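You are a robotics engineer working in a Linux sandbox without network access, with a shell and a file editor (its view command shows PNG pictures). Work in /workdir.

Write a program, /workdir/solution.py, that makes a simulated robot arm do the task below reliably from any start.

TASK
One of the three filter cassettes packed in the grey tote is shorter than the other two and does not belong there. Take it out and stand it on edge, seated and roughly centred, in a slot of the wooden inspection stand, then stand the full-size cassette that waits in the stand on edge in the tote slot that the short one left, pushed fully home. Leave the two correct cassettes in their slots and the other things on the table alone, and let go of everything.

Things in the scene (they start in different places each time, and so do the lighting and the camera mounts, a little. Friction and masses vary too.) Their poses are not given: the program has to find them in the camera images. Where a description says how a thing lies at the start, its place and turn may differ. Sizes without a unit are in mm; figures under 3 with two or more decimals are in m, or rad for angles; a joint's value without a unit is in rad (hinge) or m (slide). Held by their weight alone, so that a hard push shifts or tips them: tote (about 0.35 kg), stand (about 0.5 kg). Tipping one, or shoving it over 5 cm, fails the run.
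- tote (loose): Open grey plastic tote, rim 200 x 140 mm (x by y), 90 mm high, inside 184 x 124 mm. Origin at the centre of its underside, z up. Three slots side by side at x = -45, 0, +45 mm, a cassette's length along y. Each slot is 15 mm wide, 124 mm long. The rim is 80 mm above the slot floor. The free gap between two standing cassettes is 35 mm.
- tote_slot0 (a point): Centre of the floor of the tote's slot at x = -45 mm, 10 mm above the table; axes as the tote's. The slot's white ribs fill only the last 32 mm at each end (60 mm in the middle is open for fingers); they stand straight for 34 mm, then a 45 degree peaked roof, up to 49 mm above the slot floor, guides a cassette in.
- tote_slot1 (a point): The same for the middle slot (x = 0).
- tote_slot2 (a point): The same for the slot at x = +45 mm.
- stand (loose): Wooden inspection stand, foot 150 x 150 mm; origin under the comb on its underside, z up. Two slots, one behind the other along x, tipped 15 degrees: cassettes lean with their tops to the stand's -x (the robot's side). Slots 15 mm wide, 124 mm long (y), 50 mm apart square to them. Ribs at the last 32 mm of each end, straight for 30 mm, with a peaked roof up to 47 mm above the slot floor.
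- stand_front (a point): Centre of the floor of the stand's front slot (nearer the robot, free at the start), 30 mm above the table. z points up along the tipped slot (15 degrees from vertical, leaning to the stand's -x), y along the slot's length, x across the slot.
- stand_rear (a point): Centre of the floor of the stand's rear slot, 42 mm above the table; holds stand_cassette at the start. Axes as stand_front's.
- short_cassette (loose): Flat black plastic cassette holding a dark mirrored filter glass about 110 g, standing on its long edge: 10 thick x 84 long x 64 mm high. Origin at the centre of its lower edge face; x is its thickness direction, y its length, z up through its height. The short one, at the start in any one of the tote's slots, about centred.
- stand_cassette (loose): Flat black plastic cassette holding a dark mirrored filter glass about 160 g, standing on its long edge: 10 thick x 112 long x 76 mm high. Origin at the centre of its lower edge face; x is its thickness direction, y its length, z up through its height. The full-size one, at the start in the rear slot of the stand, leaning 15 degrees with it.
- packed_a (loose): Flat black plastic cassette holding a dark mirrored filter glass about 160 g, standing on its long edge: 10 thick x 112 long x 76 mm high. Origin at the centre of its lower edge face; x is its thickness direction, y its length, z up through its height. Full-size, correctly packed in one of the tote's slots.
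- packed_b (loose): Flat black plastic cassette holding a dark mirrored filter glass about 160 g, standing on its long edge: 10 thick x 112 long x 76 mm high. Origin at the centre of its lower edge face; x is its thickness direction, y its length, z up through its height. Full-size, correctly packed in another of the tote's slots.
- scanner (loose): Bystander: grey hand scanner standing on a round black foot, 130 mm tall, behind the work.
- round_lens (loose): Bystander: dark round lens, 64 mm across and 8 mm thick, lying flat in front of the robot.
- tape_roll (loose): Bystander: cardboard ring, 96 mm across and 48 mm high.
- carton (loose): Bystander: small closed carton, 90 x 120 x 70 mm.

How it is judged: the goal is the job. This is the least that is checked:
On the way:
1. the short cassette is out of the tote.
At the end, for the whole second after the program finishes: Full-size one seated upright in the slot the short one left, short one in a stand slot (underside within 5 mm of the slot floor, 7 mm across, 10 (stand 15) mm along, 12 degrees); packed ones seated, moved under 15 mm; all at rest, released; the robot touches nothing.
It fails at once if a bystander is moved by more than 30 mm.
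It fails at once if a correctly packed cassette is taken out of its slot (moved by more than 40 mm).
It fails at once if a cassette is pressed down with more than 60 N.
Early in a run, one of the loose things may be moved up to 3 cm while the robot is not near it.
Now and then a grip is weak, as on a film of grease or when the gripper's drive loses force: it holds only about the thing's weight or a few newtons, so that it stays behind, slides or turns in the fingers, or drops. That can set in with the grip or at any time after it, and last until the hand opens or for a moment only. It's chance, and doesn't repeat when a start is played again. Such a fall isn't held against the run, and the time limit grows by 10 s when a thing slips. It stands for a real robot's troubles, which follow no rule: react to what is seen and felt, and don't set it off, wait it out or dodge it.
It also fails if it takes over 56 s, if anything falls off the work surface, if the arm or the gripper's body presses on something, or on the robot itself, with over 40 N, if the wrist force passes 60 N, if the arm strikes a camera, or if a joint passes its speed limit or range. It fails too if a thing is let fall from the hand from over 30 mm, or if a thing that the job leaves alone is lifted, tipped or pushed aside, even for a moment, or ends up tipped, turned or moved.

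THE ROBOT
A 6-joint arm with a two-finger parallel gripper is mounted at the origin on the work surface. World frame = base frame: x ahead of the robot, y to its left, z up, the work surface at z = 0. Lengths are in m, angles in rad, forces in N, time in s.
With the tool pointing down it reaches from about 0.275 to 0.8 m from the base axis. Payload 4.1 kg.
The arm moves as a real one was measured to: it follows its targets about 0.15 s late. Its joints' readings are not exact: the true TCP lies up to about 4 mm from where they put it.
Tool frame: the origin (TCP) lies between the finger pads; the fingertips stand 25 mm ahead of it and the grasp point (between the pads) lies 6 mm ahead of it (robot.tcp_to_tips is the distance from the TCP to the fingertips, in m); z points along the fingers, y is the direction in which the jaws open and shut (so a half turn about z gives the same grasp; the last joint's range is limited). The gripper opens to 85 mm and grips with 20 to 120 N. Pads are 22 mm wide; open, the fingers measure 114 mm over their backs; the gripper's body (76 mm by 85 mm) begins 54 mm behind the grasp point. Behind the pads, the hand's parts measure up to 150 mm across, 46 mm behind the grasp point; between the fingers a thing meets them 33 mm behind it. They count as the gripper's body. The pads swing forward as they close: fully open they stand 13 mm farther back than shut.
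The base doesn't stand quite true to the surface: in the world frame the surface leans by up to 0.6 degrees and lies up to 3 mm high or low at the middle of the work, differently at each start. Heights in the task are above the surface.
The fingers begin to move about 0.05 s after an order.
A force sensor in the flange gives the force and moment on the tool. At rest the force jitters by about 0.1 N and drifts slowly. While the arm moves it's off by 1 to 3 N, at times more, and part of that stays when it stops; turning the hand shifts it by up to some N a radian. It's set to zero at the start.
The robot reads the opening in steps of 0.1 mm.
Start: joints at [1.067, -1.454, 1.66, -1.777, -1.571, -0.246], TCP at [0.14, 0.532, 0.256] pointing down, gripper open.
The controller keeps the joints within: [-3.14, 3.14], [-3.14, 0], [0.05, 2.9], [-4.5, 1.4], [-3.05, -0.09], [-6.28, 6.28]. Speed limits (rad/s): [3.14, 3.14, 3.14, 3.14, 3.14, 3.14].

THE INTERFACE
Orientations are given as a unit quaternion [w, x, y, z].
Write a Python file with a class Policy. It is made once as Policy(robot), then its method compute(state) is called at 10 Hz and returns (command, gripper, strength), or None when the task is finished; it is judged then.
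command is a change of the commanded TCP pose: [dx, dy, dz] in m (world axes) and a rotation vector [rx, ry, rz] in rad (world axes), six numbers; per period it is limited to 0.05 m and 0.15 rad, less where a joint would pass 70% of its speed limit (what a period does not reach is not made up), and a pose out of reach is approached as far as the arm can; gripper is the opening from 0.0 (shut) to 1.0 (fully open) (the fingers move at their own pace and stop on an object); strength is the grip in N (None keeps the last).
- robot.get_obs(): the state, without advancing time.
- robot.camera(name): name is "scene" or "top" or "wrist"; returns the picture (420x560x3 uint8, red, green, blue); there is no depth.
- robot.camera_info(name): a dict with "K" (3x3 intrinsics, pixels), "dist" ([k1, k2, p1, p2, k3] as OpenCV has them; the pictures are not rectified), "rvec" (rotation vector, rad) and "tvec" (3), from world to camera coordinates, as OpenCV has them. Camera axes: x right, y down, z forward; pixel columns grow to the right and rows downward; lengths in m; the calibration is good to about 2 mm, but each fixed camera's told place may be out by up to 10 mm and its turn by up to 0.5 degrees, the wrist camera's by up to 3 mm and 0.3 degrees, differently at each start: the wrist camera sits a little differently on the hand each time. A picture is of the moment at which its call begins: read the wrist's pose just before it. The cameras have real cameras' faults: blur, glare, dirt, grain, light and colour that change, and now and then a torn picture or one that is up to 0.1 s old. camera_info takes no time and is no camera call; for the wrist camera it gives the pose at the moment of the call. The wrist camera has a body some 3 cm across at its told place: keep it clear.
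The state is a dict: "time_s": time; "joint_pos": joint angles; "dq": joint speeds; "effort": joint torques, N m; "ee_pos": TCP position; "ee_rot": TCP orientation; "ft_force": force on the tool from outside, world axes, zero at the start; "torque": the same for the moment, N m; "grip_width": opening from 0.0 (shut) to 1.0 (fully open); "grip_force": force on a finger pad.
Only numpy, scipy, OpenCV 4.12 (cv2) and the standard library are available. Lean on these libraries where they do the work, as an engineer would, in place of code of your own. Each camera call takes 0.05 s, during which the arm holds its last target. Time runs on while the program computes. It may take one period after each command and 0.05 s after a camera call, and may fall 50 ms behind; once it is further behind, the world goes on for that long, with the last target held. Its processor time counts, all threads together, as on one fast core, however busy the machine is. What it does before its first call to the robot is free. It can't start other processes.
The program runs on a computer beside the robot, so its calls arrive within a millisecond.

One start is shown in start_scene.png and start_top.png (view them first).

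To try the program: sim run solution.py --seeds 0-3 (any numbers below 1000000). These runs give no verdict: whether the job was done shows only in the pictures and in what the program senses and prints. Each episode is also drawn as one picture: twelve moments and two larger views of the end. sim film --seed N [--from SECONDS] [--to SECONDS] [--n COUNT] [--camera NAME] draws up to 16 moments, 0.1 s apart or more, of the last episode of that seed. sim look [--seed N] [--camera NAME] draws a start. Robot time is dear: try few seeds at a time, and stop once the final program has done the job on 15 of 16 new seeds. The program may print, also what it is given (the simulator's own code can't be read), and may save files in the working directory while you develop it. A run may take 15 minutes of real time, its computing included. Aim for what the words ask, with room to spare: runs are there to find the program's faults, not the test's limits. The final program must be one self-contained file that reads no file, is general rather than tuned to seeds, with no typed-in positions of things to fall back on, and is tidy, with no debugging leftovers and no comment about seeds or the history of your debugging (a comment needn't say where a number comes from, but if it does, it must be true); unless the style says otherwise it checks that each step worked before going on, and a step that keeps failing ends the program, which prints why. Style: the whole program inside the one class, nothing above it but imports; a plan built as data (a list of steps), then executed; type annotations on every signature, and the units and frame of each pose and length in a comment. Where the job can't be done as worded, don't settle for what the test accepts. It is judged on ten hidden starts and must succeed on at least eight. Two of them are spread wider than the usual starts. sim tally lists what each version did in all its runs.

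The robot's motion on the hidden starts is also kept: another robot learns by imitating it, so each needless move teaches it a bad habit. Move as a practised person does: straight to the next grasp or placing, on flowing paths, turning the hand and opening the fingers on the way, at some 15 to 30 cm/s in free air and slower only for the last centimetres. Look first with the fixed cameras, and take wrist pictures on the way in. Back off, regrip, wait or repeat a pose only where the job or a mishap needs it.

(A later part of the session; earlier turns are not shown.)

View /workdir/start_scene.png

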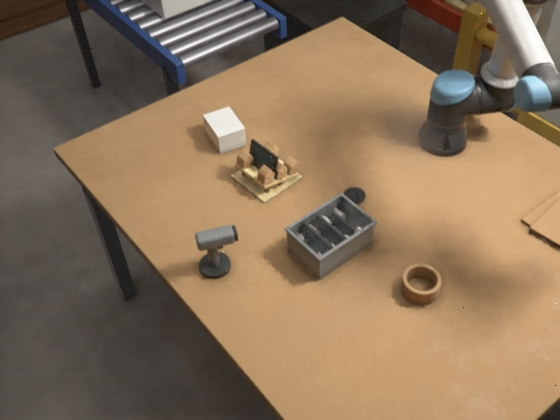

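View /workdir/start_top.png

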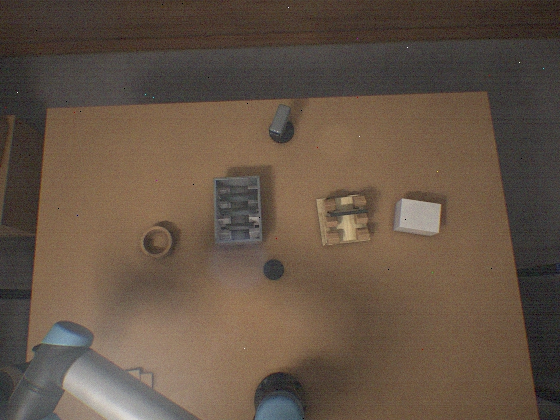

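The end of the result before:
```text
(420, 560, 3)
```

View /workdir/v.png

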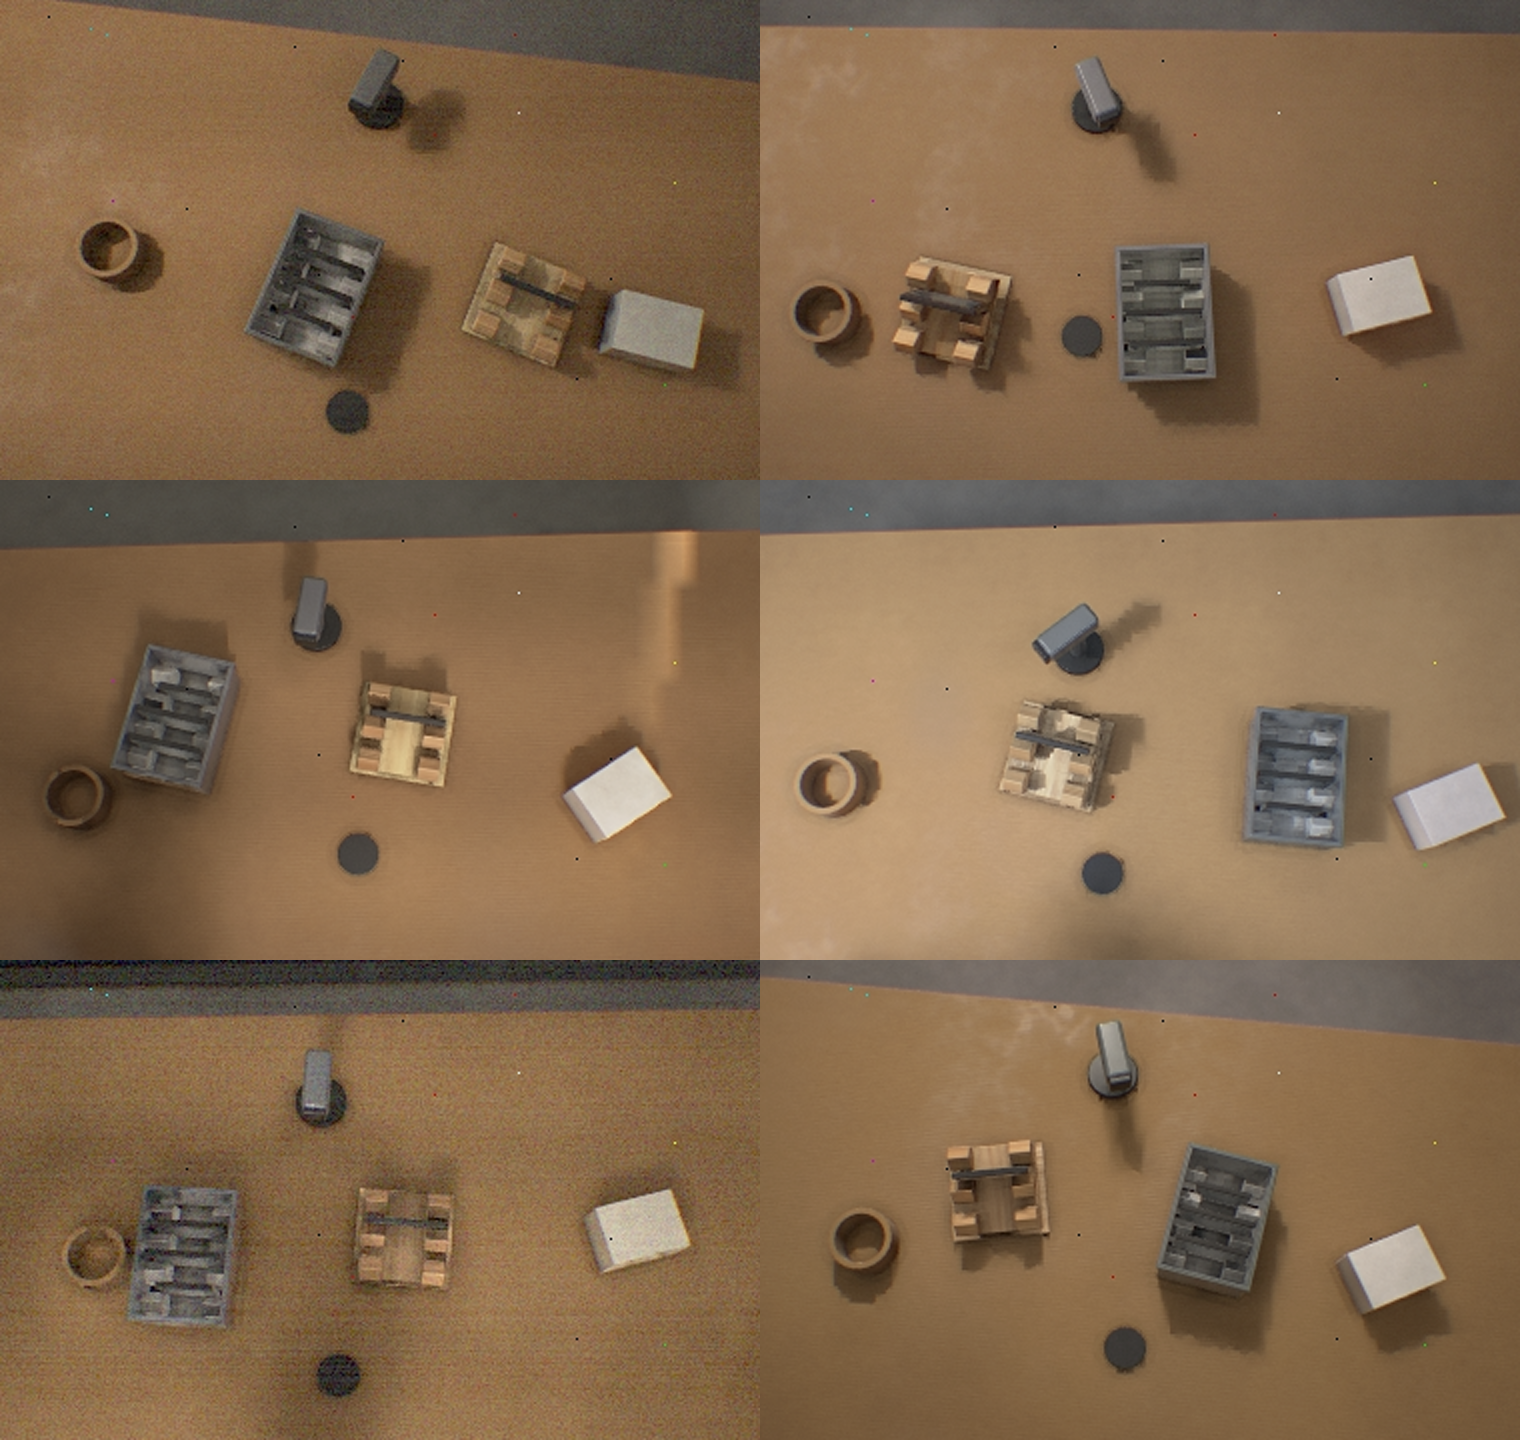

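```bash
cd /workdir; cat > v1.py <<'E'
import pickle,glob,cv2,numpy as np
from scipy.spatial.transform import Rotation as R
fs=sorted(glob.glob('d/p0*'))
for f,pts in zip(fs,[[(302,192,.09),(180,203,.03)],[(192,228,.09),(293,229,.03)]]):
    i=pickle.load(open(f,'rb'))['top'][0];Rc=R.from_rotvec(i['rvec']).as_matrix();c=-Rc.T@i['tvec']
    for u,v,z in pts:
        d=Rc.T@np.linalg.solve(i['K'],[u,v,1]);print(i['tvec'][0],c+d*(z-c[2])/d[2])
E
python3 v1.py
```

```text
0.023658116515071253 [ 0.60197539 -0.09503826  0.09      ]
0.023658116515071253 [0.62190167 0.27658149 0.03      ]
-0.04157983602578467 [0.49742184 0.23293516 0.09      ]
-0.04157983602578467 [ 0.51060823 -0.06407455  0.03      ]
```

```bash
cd /workdir; cat > probe1.py <<'E'
import numpy as np, cv2, pickle, time
from scipy.spatial.transform import Rotation as R
class Policy:
    def __init__(s, robot):
        s.r=robot; s.g=s.run(); s.out=[]; s.log=[]
    def compute(s, st):
        s.st=st
        return next(s.g,None)
    def move(s,p,Q,T,g):
        p0,Q0=s.p.copy(),s.Q; n=int(T*10)
        for k in range(1,n+1):
            u=k/n;u=u*u*(3-2*u)
            pp=p0+(np.array(p)-p0)*u; QQ=R.from_rotvec((Q*Q0.inv()).as_rotvec()*u)*Q0
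            c=np.r_[pp-s.p,(QQ*s.Q.inv()).as_rotvec()]; s.log.append((s.st,s.p.copy())); s.p,s.Q=pp,QQ
            yield c,g,40
        for k in range(4):
            s.log.append((s.st,s.p.copy()))
            yield np.zeros(6),g,40
    def snap(s,tag,n='wrist'):
        s.out.append((tag,s.r.get_obs(),s.r.camera_info(n),s.r.camera(n)))
    def run(s):
        s.p=s.st['ee_pos'].copy(); s.Q=R.from_quat(s.st['ee_rot'],scalar_first=True)
        seed=1 if s.r.camera_info('top')['tvec'][0]>0 else 0
        T,S=[((.497,.233,-16),(.511,-.064,4)),((.602,-.095,13),(.622,.277,-4))][seed]
        D=R.from_matrix([[0,1,0],[1,0,0],[0,0,-1]])
        for nm,o in (('tote',T),('stand',S)):
            Y=R.from_euler('z',o[2],degrees=True)
            for off,tilt in (((0,0,.22),0),((0,0,.15),0),((0,-.06,.15),0),((-.04,0,.15),-15),((-.07,-.06,.16),-35),((0.05,-.06,.16),20)):
                yield from s.move(np.r_[o[:2],0]+Y.apply(off),Y*R.from_euler('y',tilt,degrees=True)*D,2.2 if off[2]>.2 else 1.2,.35)
                s.snap(nm)
        pickle.dump((s.out,s.log),open('d/p1_%d.pkl'%seed,'wb'))
E
sim run probe1.py --seeds 0-1; python3 -c "
import pickle,cv2,numpy as np
for s in (0,1):
  o,l=pickle.load(open(f'd/p1_{s}.pkl','rb'));I=[x[3] for x in o]
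  cv2.imwrite(f'v{s}.png',np.vstack([np.hstack(I[k:k+3]) for k in (0,3,6,9)])[...,::-1])"
```

View /workdir/v0.png

View /workdir/v1.png

```text
seed 0: ran (23.1 s)
  peaks (forces smoothed over 0.04 s; joint_speed as a share of its limit): {'wrist_N': 0.9, 'joint_speed': 0.48}
seed 1: ran (23.1 s)
  peaks (forces smoothed over 0.04 s; joint_speed as a share of its limit): {'wrist_N': 1.08, 'joint_speed': 0.59}
seed 0 drawn, picture: /workdir/pics/film_4_0.png
seed 1 drawn, picture: /workdir/pics/film_4_1.png
2 run
```

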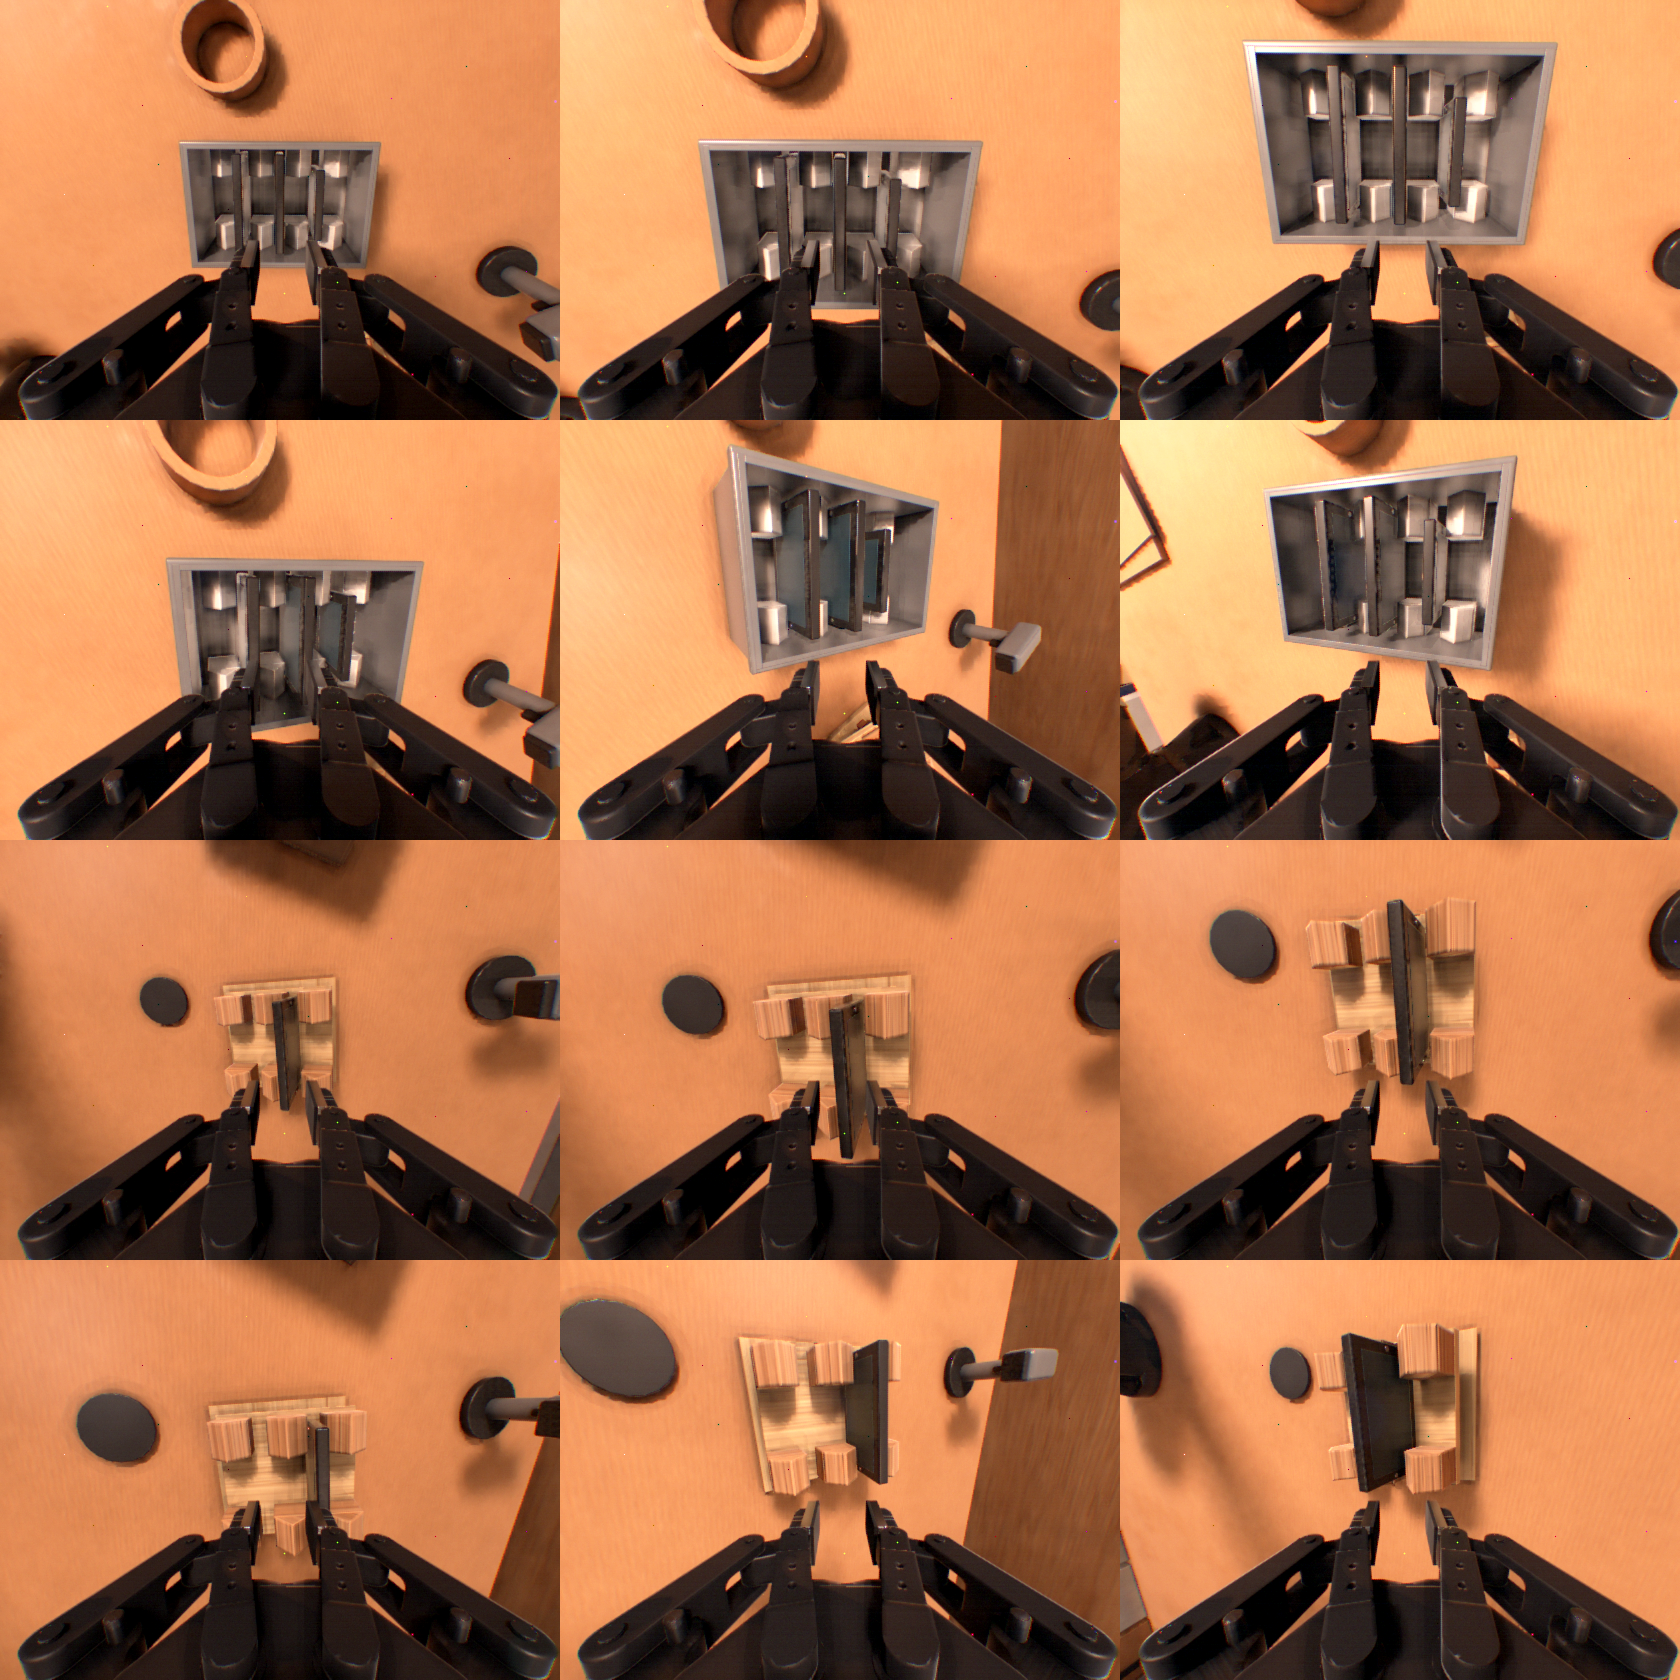

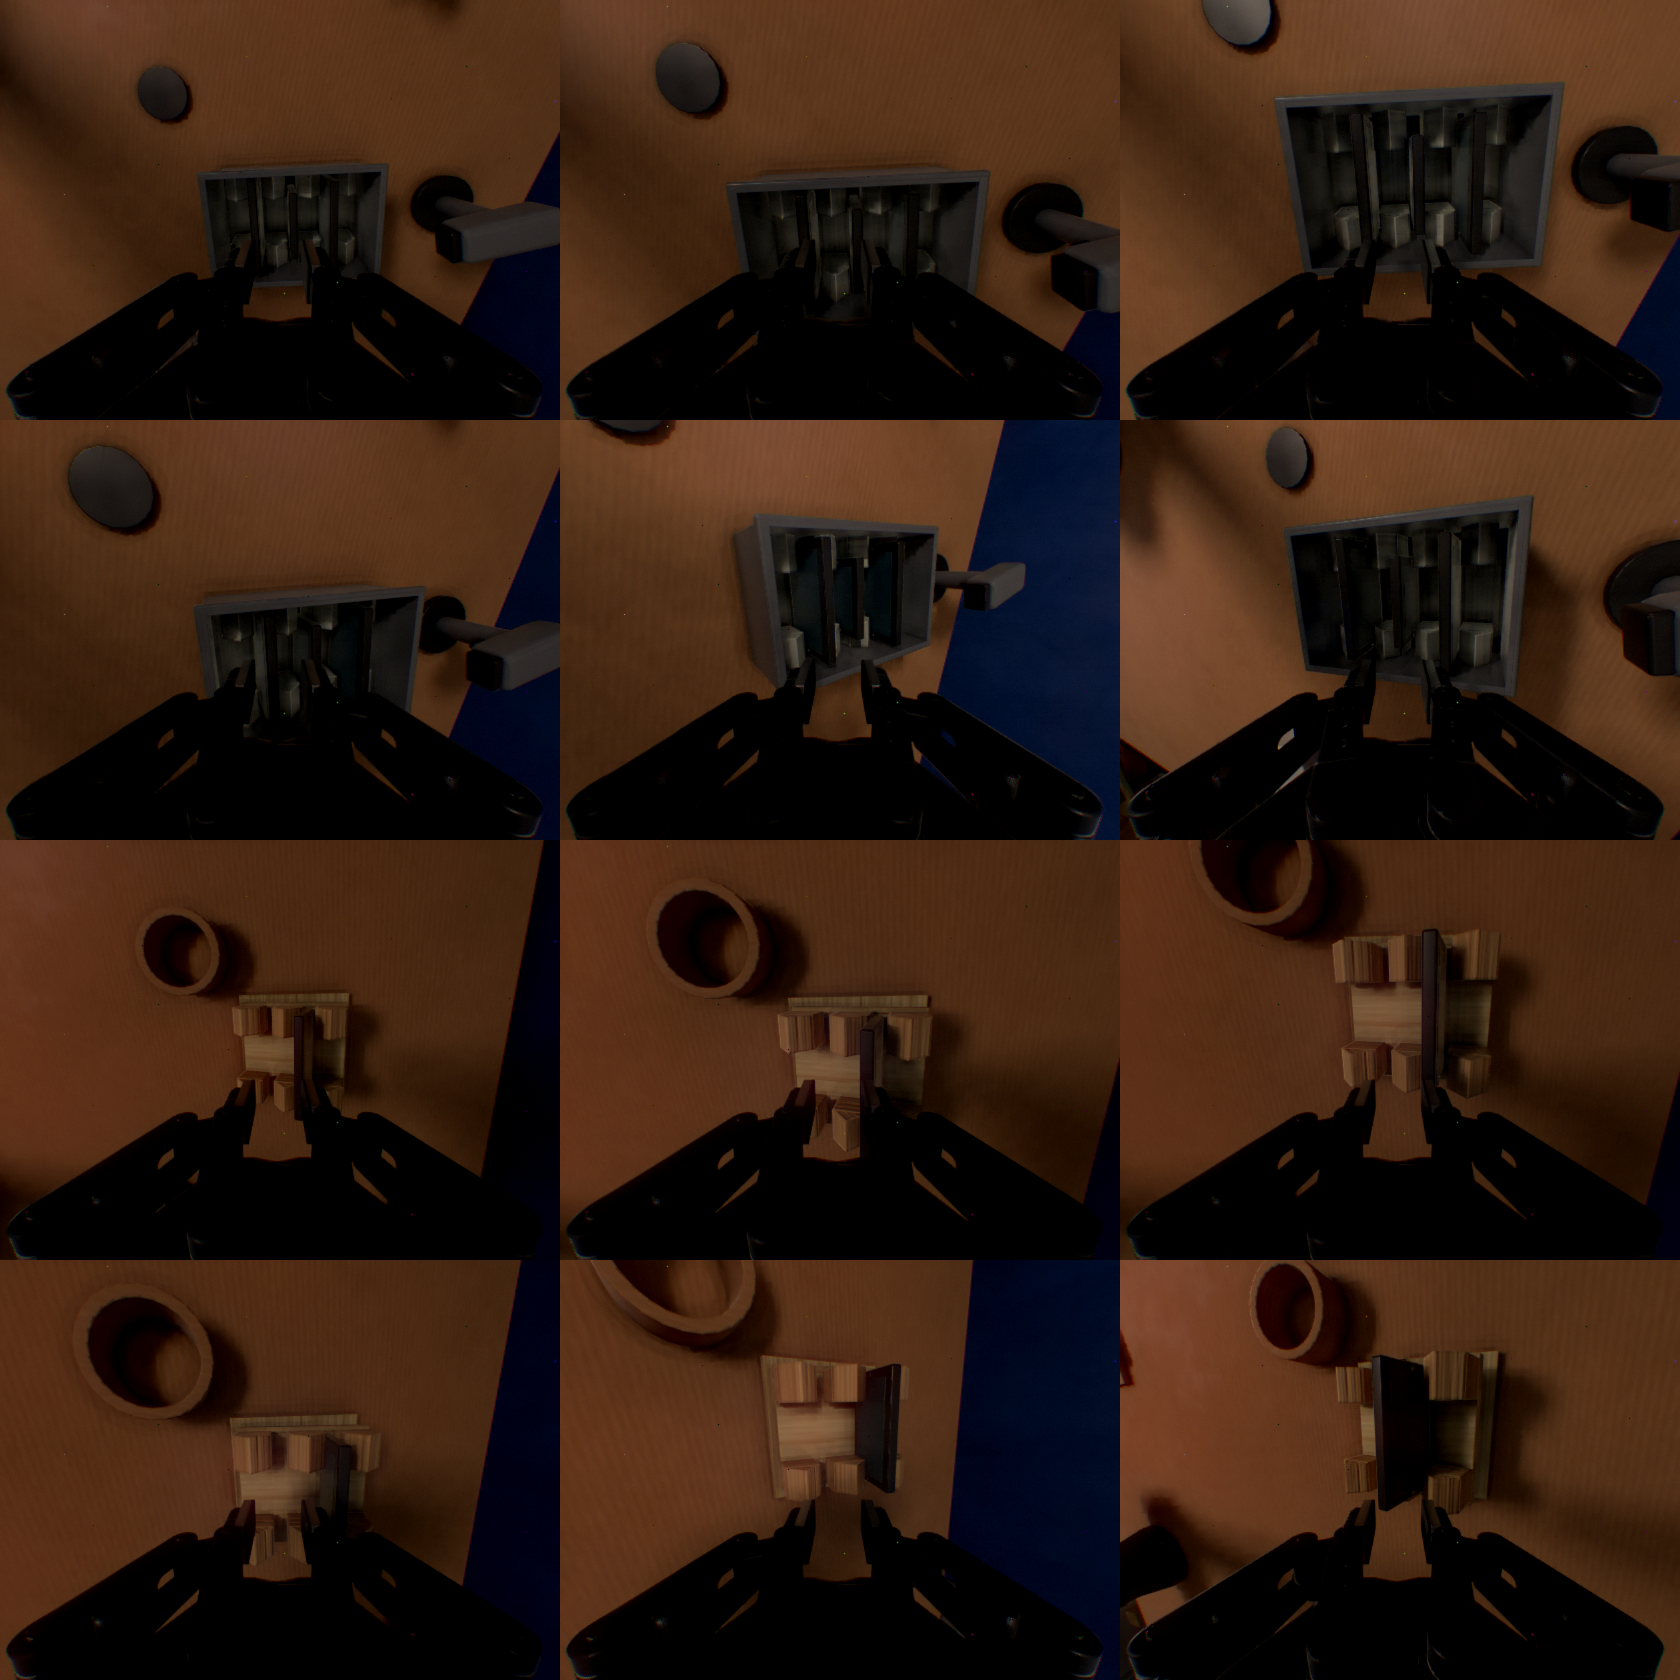

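```bash
cd /workdir; python3 -c "
import pickle,cv2,numpy as np
from scipy.spatial.transform import Rotation as R
np.set_printoptions(precision=4,suppress=True,linewidth=200)
o,l=pickle.load(open(f'd/p1_0.pkl','rb'));o1,l1=pickle.load(open(f'd/p1_1.pkl','rb'))
I=[o[k][3] for k in (8,9,10,11)]+[(255*(o1[k][3]/255)**.5).astype('uint8') for k in (7,11)]
I=[cv2.resize(i[y:y+230,160:390],None,fx=2.7,fy=2.7,interpolation=cv2.INTER_CUBIC) for i,y in zip(I,(40,100,40,40,120,60))]
cv2.imwrite(f'v.png',np.vstack([np.hstack(I[k:k+3]) for k in (0,3)])[...,::-1])
for st,p in l[:45]: print(round(st['time_s'],2),p,st['ee_pos']-p,st['ft_force'],st['torque'],round(st['grip_width'],3))
for oo in (o,o1):
  _,st,i,_=oo[3];Rc=R.from_rotvec(i['rvec']).as_matrix();c=-Rc.T@i['tvec'];Re=R.from_quat(st['ee_rot'],scalar_first=True).as_matrix();print(Re.T@(c-st['ee_pos']),Re.T@Rc.T,st['grip_width'])
"
```

View /workdir/v.png

View /workdir/pics/film_4_0.png

```text
0.0 [0.1402 0.5318 0.2563] [0. 0. 0.] [0. 0. 0.] [-0.0001 -0.0008  0.0005] 1.0
0.1 [0.1424 0.53   0.2561] [-0.0019  0.0016  0.0002] [-0.2807  0.0386  0.1202] [ 0.0181  0.0257 -0.0038] 0.935
0.2 [0.1485 0.5248 0.2555] [-0.0065  0.0054  0.0007] [-1.2624  0.7646 -0.2524] [0.0476 0.0675 0.0108] 0.776
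0.3 [0.1583 0.5166 0.2545] [-0.0116  0.0097  0.0011] [-1.206   0.4849  0.3519] [0.0453 0.0825 0.0151] 0.604
0.4 [0.1713 0.5058 0.2531] [-0.0165  0.0139  0.0017] [-1.1565  0.5953  0.4276] [ 0.0406  0.0601 -0.0139] 0.424
0.5 [0.1871 0.4925 0.2515] [-0.0208  0.0177  0.0022] [-0.6881  0.4952  0.2321] [0.0389 0.0576 0.001 ] 0.35
0.6 [0.2053 0.4772 0.2497] [-0.0246  0.021   0.0026] [-1.1823  0.2702  0.0556] [0.0451 0.0523 0.0022] 0.35
0.7 [0.2256 0.4603 0.2476] [-0.0278  0.0239  0.0029] [-1.3033  0.4091 -0.0189] [0.0397 0.0415 0.0076] 0.35
0.8 [0.2474 0.442  0.2454] [-0.0304  0.0262  0.0032] [-1.0061  0.6557 -0.4538] [ 0.0328  0.0283 -0.0008] 0.35
0.9 [0.2705 0.4227 0.243 ] [-0.0324  0.0281  0.0034] [-0.8838 -0.006  -0.2025] [ 0.0316  0.0278 -0.0015] 0.35
1.0 [0.2943 0.4027 0.2406] [-0.0339  0.0294  0.0036] [-0.4061  0.5213 -0.6814] [0.0184 0.0249 0.0058] 0.35
1.1 [0.3186 0.3824 0.2381] [-0.0348  0.0303  0.0037] [-0.2822  0.3744 -0.3856] [ 0.0168  0.0185 -0.005 ] 0.35
1.2 [0.3429 0.3621 0.2357] [-0.0351  0.0306  0.0037] [ 0.4836  1.0545 -0.509 ] [0.0107 0.0067 0.0109] 0.35
1.3 [0.3667 0.3421 0.2333] [-0.0349  0.0304  0.0037] [-1.1983  0.1538 -0.3186] [ 0.0157  0.0117 -0.0059] 0.35
1.4 [0.3898 0.3228 0.2309] [-0.034   0.0297  0.0035] [-0.1617  1.419  -0.5473] [ 0.0026 -0.0154 -0.0023] 0.35
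1.5 [0.4116 0.3045 0.2287] [-0.0326  0.0285  0.0034] [ 0.0552  1.0971 -0.1532] [ 0.0132 -0.0211 -0.0055] 0.35
1.6 [0.4319 0.2876 0.2266] [-0.0306  0.0267  0.0032] [ 0.0211  0.9746 -0.094 ] [-0.0255 -0.0296  0.0028] 0.35
1.7 [0.4501 0.2723 0.2248] [-0.0281  0.0244  0.0029] [-0.0464  0.0252 -0.1854] [-0.0315 -0.0262  0.0069] 0.35
1.8 [0.4659 0.259  0.2232] [-0.0249  0.0216  0.0026] [-0.3456  0.2299 -0.3499] [-0.0287 -0.0313  0.0035] 0.35
1.9 [0.4789 0.2482 0.2218] [-0.0211  0.0183  0.0022] [ 0.5027 -0.2429 -0.1264] [-0.0378 -0.0418  0.0056] 0.35
2.0 [0.4887 0.24   0.2208] [-0.0167  0.0144  0.0017] [ 0.0753 -0.1607 -0.095 ] [-0.0371 -0.0503  0.0065] 0.35
2.1 [0.4949 0.2348 0.2202] [-0.0118  0.0101  0.0012] [ 0.0282 -0.1424  0.1261] [-0.0512 -0.0666  0.0059] 0.35
2.2 [0.497 0.233 0.22 ] [-0.0062  0.0053  0.0006] [-0.3779 -0.1041 -0.0983] [-0.0279 -0.0548 -0.0054] 0.35
2.3 [0.497 0.233 0.22 ] [-0.0021  0.0018  0.0002] [-0.0684  0.4926 -0.0147] [-0.0232 -0.0477 -0.01  ] 0.35
2.4 [0.497 0.233 0.22 ] [-0.0006  0.0005  0.    ] [-0.1479  0.3199 -0.4824] [-0.006  -0.0066  0.0005] 0.35
2.5 [0.497 0.233 0.22 ] [-0.0002  0.0001 -0.    ] [-0.251   0.1826 -0.1729] [ 0.0011 -0.0044  0.0047] 0.35
2.6 [0.497 0.233 0.22 ] [-0.      0.0001  0.    ] [-0.1421  0.2681 -0.1907] [-0.0017 -0.0104 -0.0017] 0.35
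2.75 [0.497  0.233  0.2186] [0.     0.     0.0013] [-0.2494  0.2864 -0.1873] [-0.0033 -0.01   -0.004 ] 0.35
2.85 [0.497  0.233  0.2148] [0.    0.    0.004] [-0.1726 -0.1718  0.2423] [-0.0102 -0.0042  0.0038] 0.35
2.95 [0.497  0.233  0.2091] [0.0001 0.     0.007 ] [0.2427 0.2883 0.6448] [ 0.0119 -0.0092  0.0049] 0.35
3.05 [0.497  0.233  0.2019] [0.0001 0.     0.0094] [ 0.3935 -0.1897  0.517 ] [ 0.0016 -0.0177 -0.0107] 0.35
3.15 [0.497  0.233  0.1937] [0.0001 0.     0.0112] [ 0.2026  0.0443 -0.0908] [-0.0081 -0.0145 -0.0042] 0.35
3.25 [0.497 0.233 0.185] [0.0001 0.     0.0123] [ 0.1654 -0.0969  0.578 ] [-0.0002 -0.011   0.0098] 0.35
3.35 [0.497  0.233  0.1763] [0.0001 0.     0.0127] [-0.1501 -0.5611  0.4532] [-0.0184 -0.0097 -0.0003] 0.35
3.45 [0.497  0.233  0.1681] [0.0001 0.     0.0123] [-0.2237  0.1697  0.6879] [0.0009 0.0045 0.0123] 0.35
3.55 [0.497  0.233  0.1609] [0.0001 0.     0.0112] [ 0.1436 -0.2208 -0.3405] [ 0.0117 -0.0057  0.0008] 0.35
3.65 [0.497  0.233  0.1552] [0.     0.     0.0095] [-0.2753  0.2466 -0.2487] [ 0.0039 -0.0033  0.0016] 0.35
3.75 [0.497  0.233  0.1514] [0.    0.    0.007] [-0.0061  0.246  -0.5175] [-0.0106  0.0033 -0.0112] 0.35
3.85 [0.497 0.233 0.15 ] [ 0.     -0.      0.0038] [ 0.0892 -0.0591  0.1453] [-0.0062  0.0012  0.0093] 0.35
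3.95 [0.497 0.233 0.15 ] [-0.      0.      0.0012] [-0.1274  0.3127 -0.1256] [-0.      0.0002 -0.0116] 0.35
4.05 [0.497 0.233 0.15 ] [-0.      0.      0.0003] [-0.0644  0.3357  0.0109] [ 0.0201  0.0048 -0.0118] 0.35
4.15 [0.497 0.233 0.15 ] [-0.      0.      0.0001] [-0.196   0.5416  0.2508] [ 0.0171 -0.0089 -0.0166] 0.35
4.25 [0.497 0.233 0.15 ] [ 0.     -0.      0.0001] [0.0787 0.4357 0.2602] [ 0.0088 -0.0077 -0.0042] 0.35
4.4 [0.4967 0.2319 0.15  ] [0.0003 0.0011 0.    ] [-0.1427  0.49    0.2312] [ 0.03   -0.0044 -0.0035] 0.35
4.5 [0.4958 0.2287 0.15  ] [0.0009 0.0033 0.    ] [0.3131 0.406  0.1844] [ 0.0351 -0.0164  0.0047] 0.35
[ 0.0661 -0.001  -0.118 ] [[-0.0012 -0.9645 -0.2641]
 [ 1.     -0.0012  0.0001]
 [-0.0004 -0.2641  0.9645]] 0.3503044496487119
[ 0.0661 -0.0011 -0.1179] [[-0.0011 -0.9645 -0.2642]
 [ 1.     -0.0012  0.    ]
 [-0.0003 -0.2642  0.9645]] 0.3503044496487119
```

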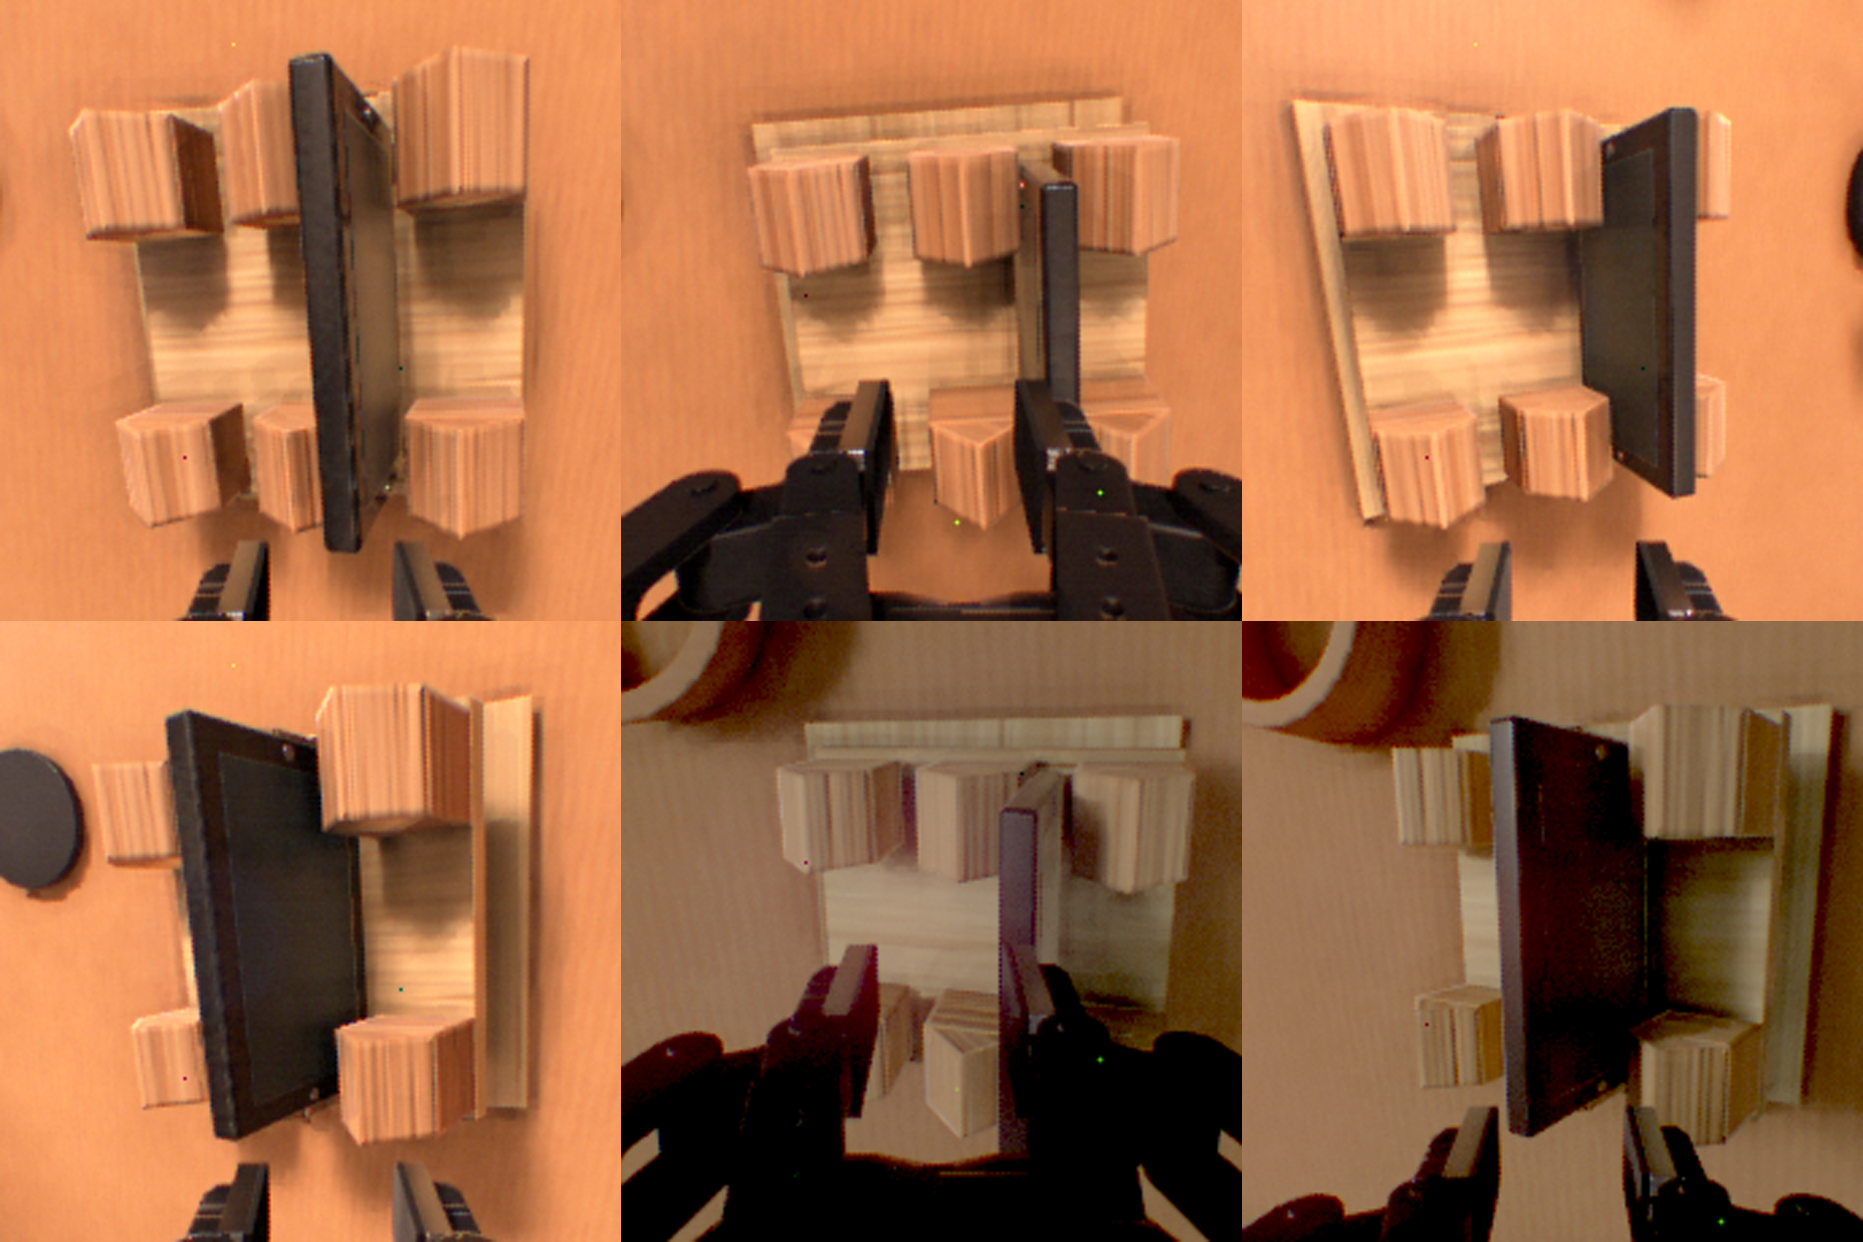

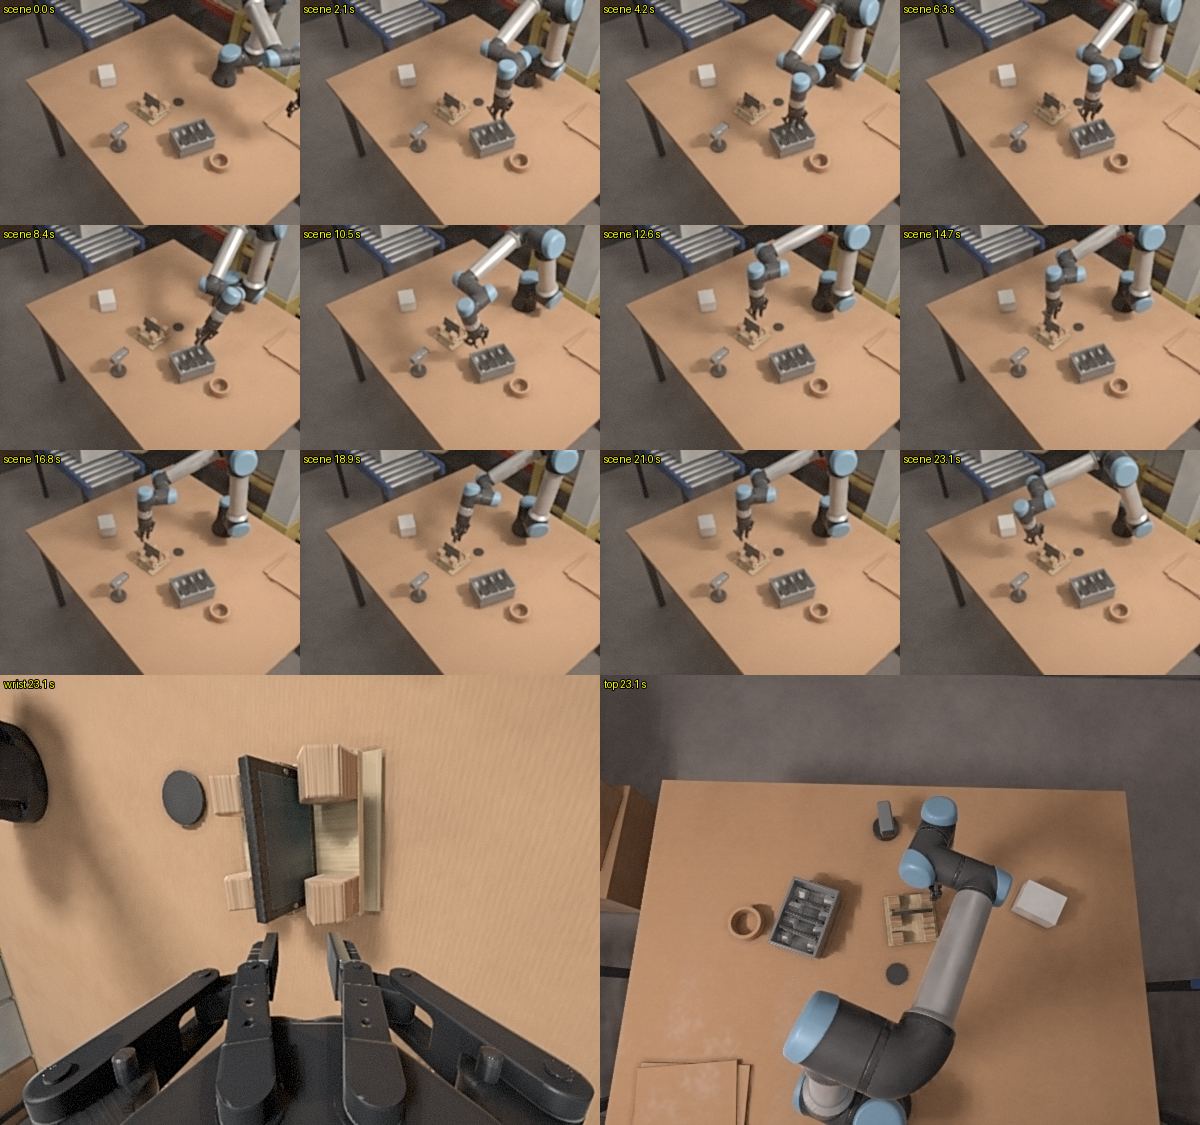

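```bash
cd /workdir; cat > tri.py <<'E'
import pickle,numpy as np
from scipy.spatial.transform import Rotation as R
from scipy.optimize import least_squares
np.set_printoptions(precision=1,suppress=True)
o,_=pickle.load(open('d/p1_0.pkl','rb'))
T={8:(0,0,40),9:(621,0,100),10:(1242,0,40),11:(0,621,40)}
def px(k,u,v): a,b,y=T[k]; return np.array([(u-a+.5)/2.7-.5+160,(v-b+.5)/2.7-.5+y])
def pr(k,P): i=o[k][2];c=R.from_rotvec(i['rvec']).apply(P)+i['tvec'];return (i['K']@c)[:2]/c[2]
def tri(ob):
    r=least_squares(lambda P:np.concatenate([pr(k,P)-px(k,u,v) for k,u,v in ob]),[.5,-.06,.05]);return r.x,np.abs(r.fun).max()
P={'peakF-62':[(8,152,527),(10,1444,528)],'peakM-62':[(8,296,531),(9,984,529),(10,1586,500)],'peakR-62':[(8,461,538),(11,360,1145)],'peakR+62':[(8,457,46),(11,331,685)],'peakF+30':[(8,89,239),(9,802,277)],
'footF+':[(9,752,124),(10,1293,100)],'footR+':[(9,1121,97),(11,532,696)],'plateR+':[(9,1147,122),(11,472,699)],'casTop+R':[(8,329,54),(9,1077,184),(10,1695,109),(11,190,710)],'casTop-R':[(8,359,551),(10,1694,494),(11,236,1139)],'casTop+F':[(8,290,60),(9,1043,184),(10,1672,108),(11,166,716)]}
X={n:tri(v) for n,v in P.items()}
C=R.from_euler('y',-15,degrees=True)
M={'peakF-62':(-50,-62,47.5),'peakM-62':(0,-62,47.5),'peakR-62':(50,-62,47.5),'peakR+62':(50,62,47.5),'peakF+30':(-50,30,47.5)}
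f=lambda q,m:R.from_euler('z',q[3]).apply(C.apply(np.array(m)/1e3)+[0,0,.036])+q[:3]
r=least_squares(lambda q:np.concatenate([pr(k,f(q,m))-px(k,u,v) for n,m in M.items() for k,u,v in P[n]]),[.5,-.06,0,0]);q=r.x;print(q*1e3,r.fun)
for n,(x,e) in X.items():
    l=R.from_euler('z',-q[3]).apply(x-q[:3]);print(n,l*1e3,C.inv().apply(l-[0,0,.036])*1e3,round(e,2))
E
python3 tri.py; mkdir -p looks; for s in $(seq 100 147); do f=$(sim look --seed $s --camera top | awk '{print $2}'); cp $f looks/top_$s.png; done; python3 -c "
import cv2,numpy as np
I=[cv2.imread(f'looks/top_{i}.png')[90:310,100:480] for i in range(100,148)]
cv2.imwrite('v.png',cv2.resize(np.vstack([np.hstack(I[k:k+6]) for k in range(0,48,6)]),None,fx=.85,fy=.85,interpolation=cv2.INTER_AREA))"
```

View /workdir/v.png

```text
[508.8 -68.6   4.5 145.6] [-1.1  0.6  1.2 -0.3 -0.7  0.7  0.1  0.1  0.7 -0.1 -0.1 -0.  -0.5  0.3
 -2.6 -0.2 -0.4  0.4  4.7 -2.5 -0.4  0.7]
peakF-62 [-60.6 -62.9  65.9] [-50.8 -62.9  44.5] 0.32
peakM-62 [-12.  -62.4  80.5] [ -0.  -62.4  46.1] 0.54
peakR-62 [ 36.2 -62.1  94.2] [ 50.1 -62.1  46.9] 0.19
peakR+62 [37.1 61.2 97.2] [51.7 61.2 49.5] 0.27
peakF+30 [-61.8  29.6  72.1] [-50.4  29.6  50.9] 2.32
footF+ [-69.3  75.8   5.5] [-74.9  75.8 -11.5] 0.1
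footR+ [81.3 75.1  8.1] [ 71.3  75.1 -48. ] 0.06
plateR+ [66.2 65.5 51.7] [68.  65.5 -1.9] 0.47
casTop+R [  6.9  56.  115.7] [27.3 56.  75.2] 0.69
casTop-R [  6.1 -54.8 115.2] [ 26.4 -54.8  75. ] 0.82
casTop+F [ -1.   56.2 114.2] [19.3 56.2 75.8] 0.51
```

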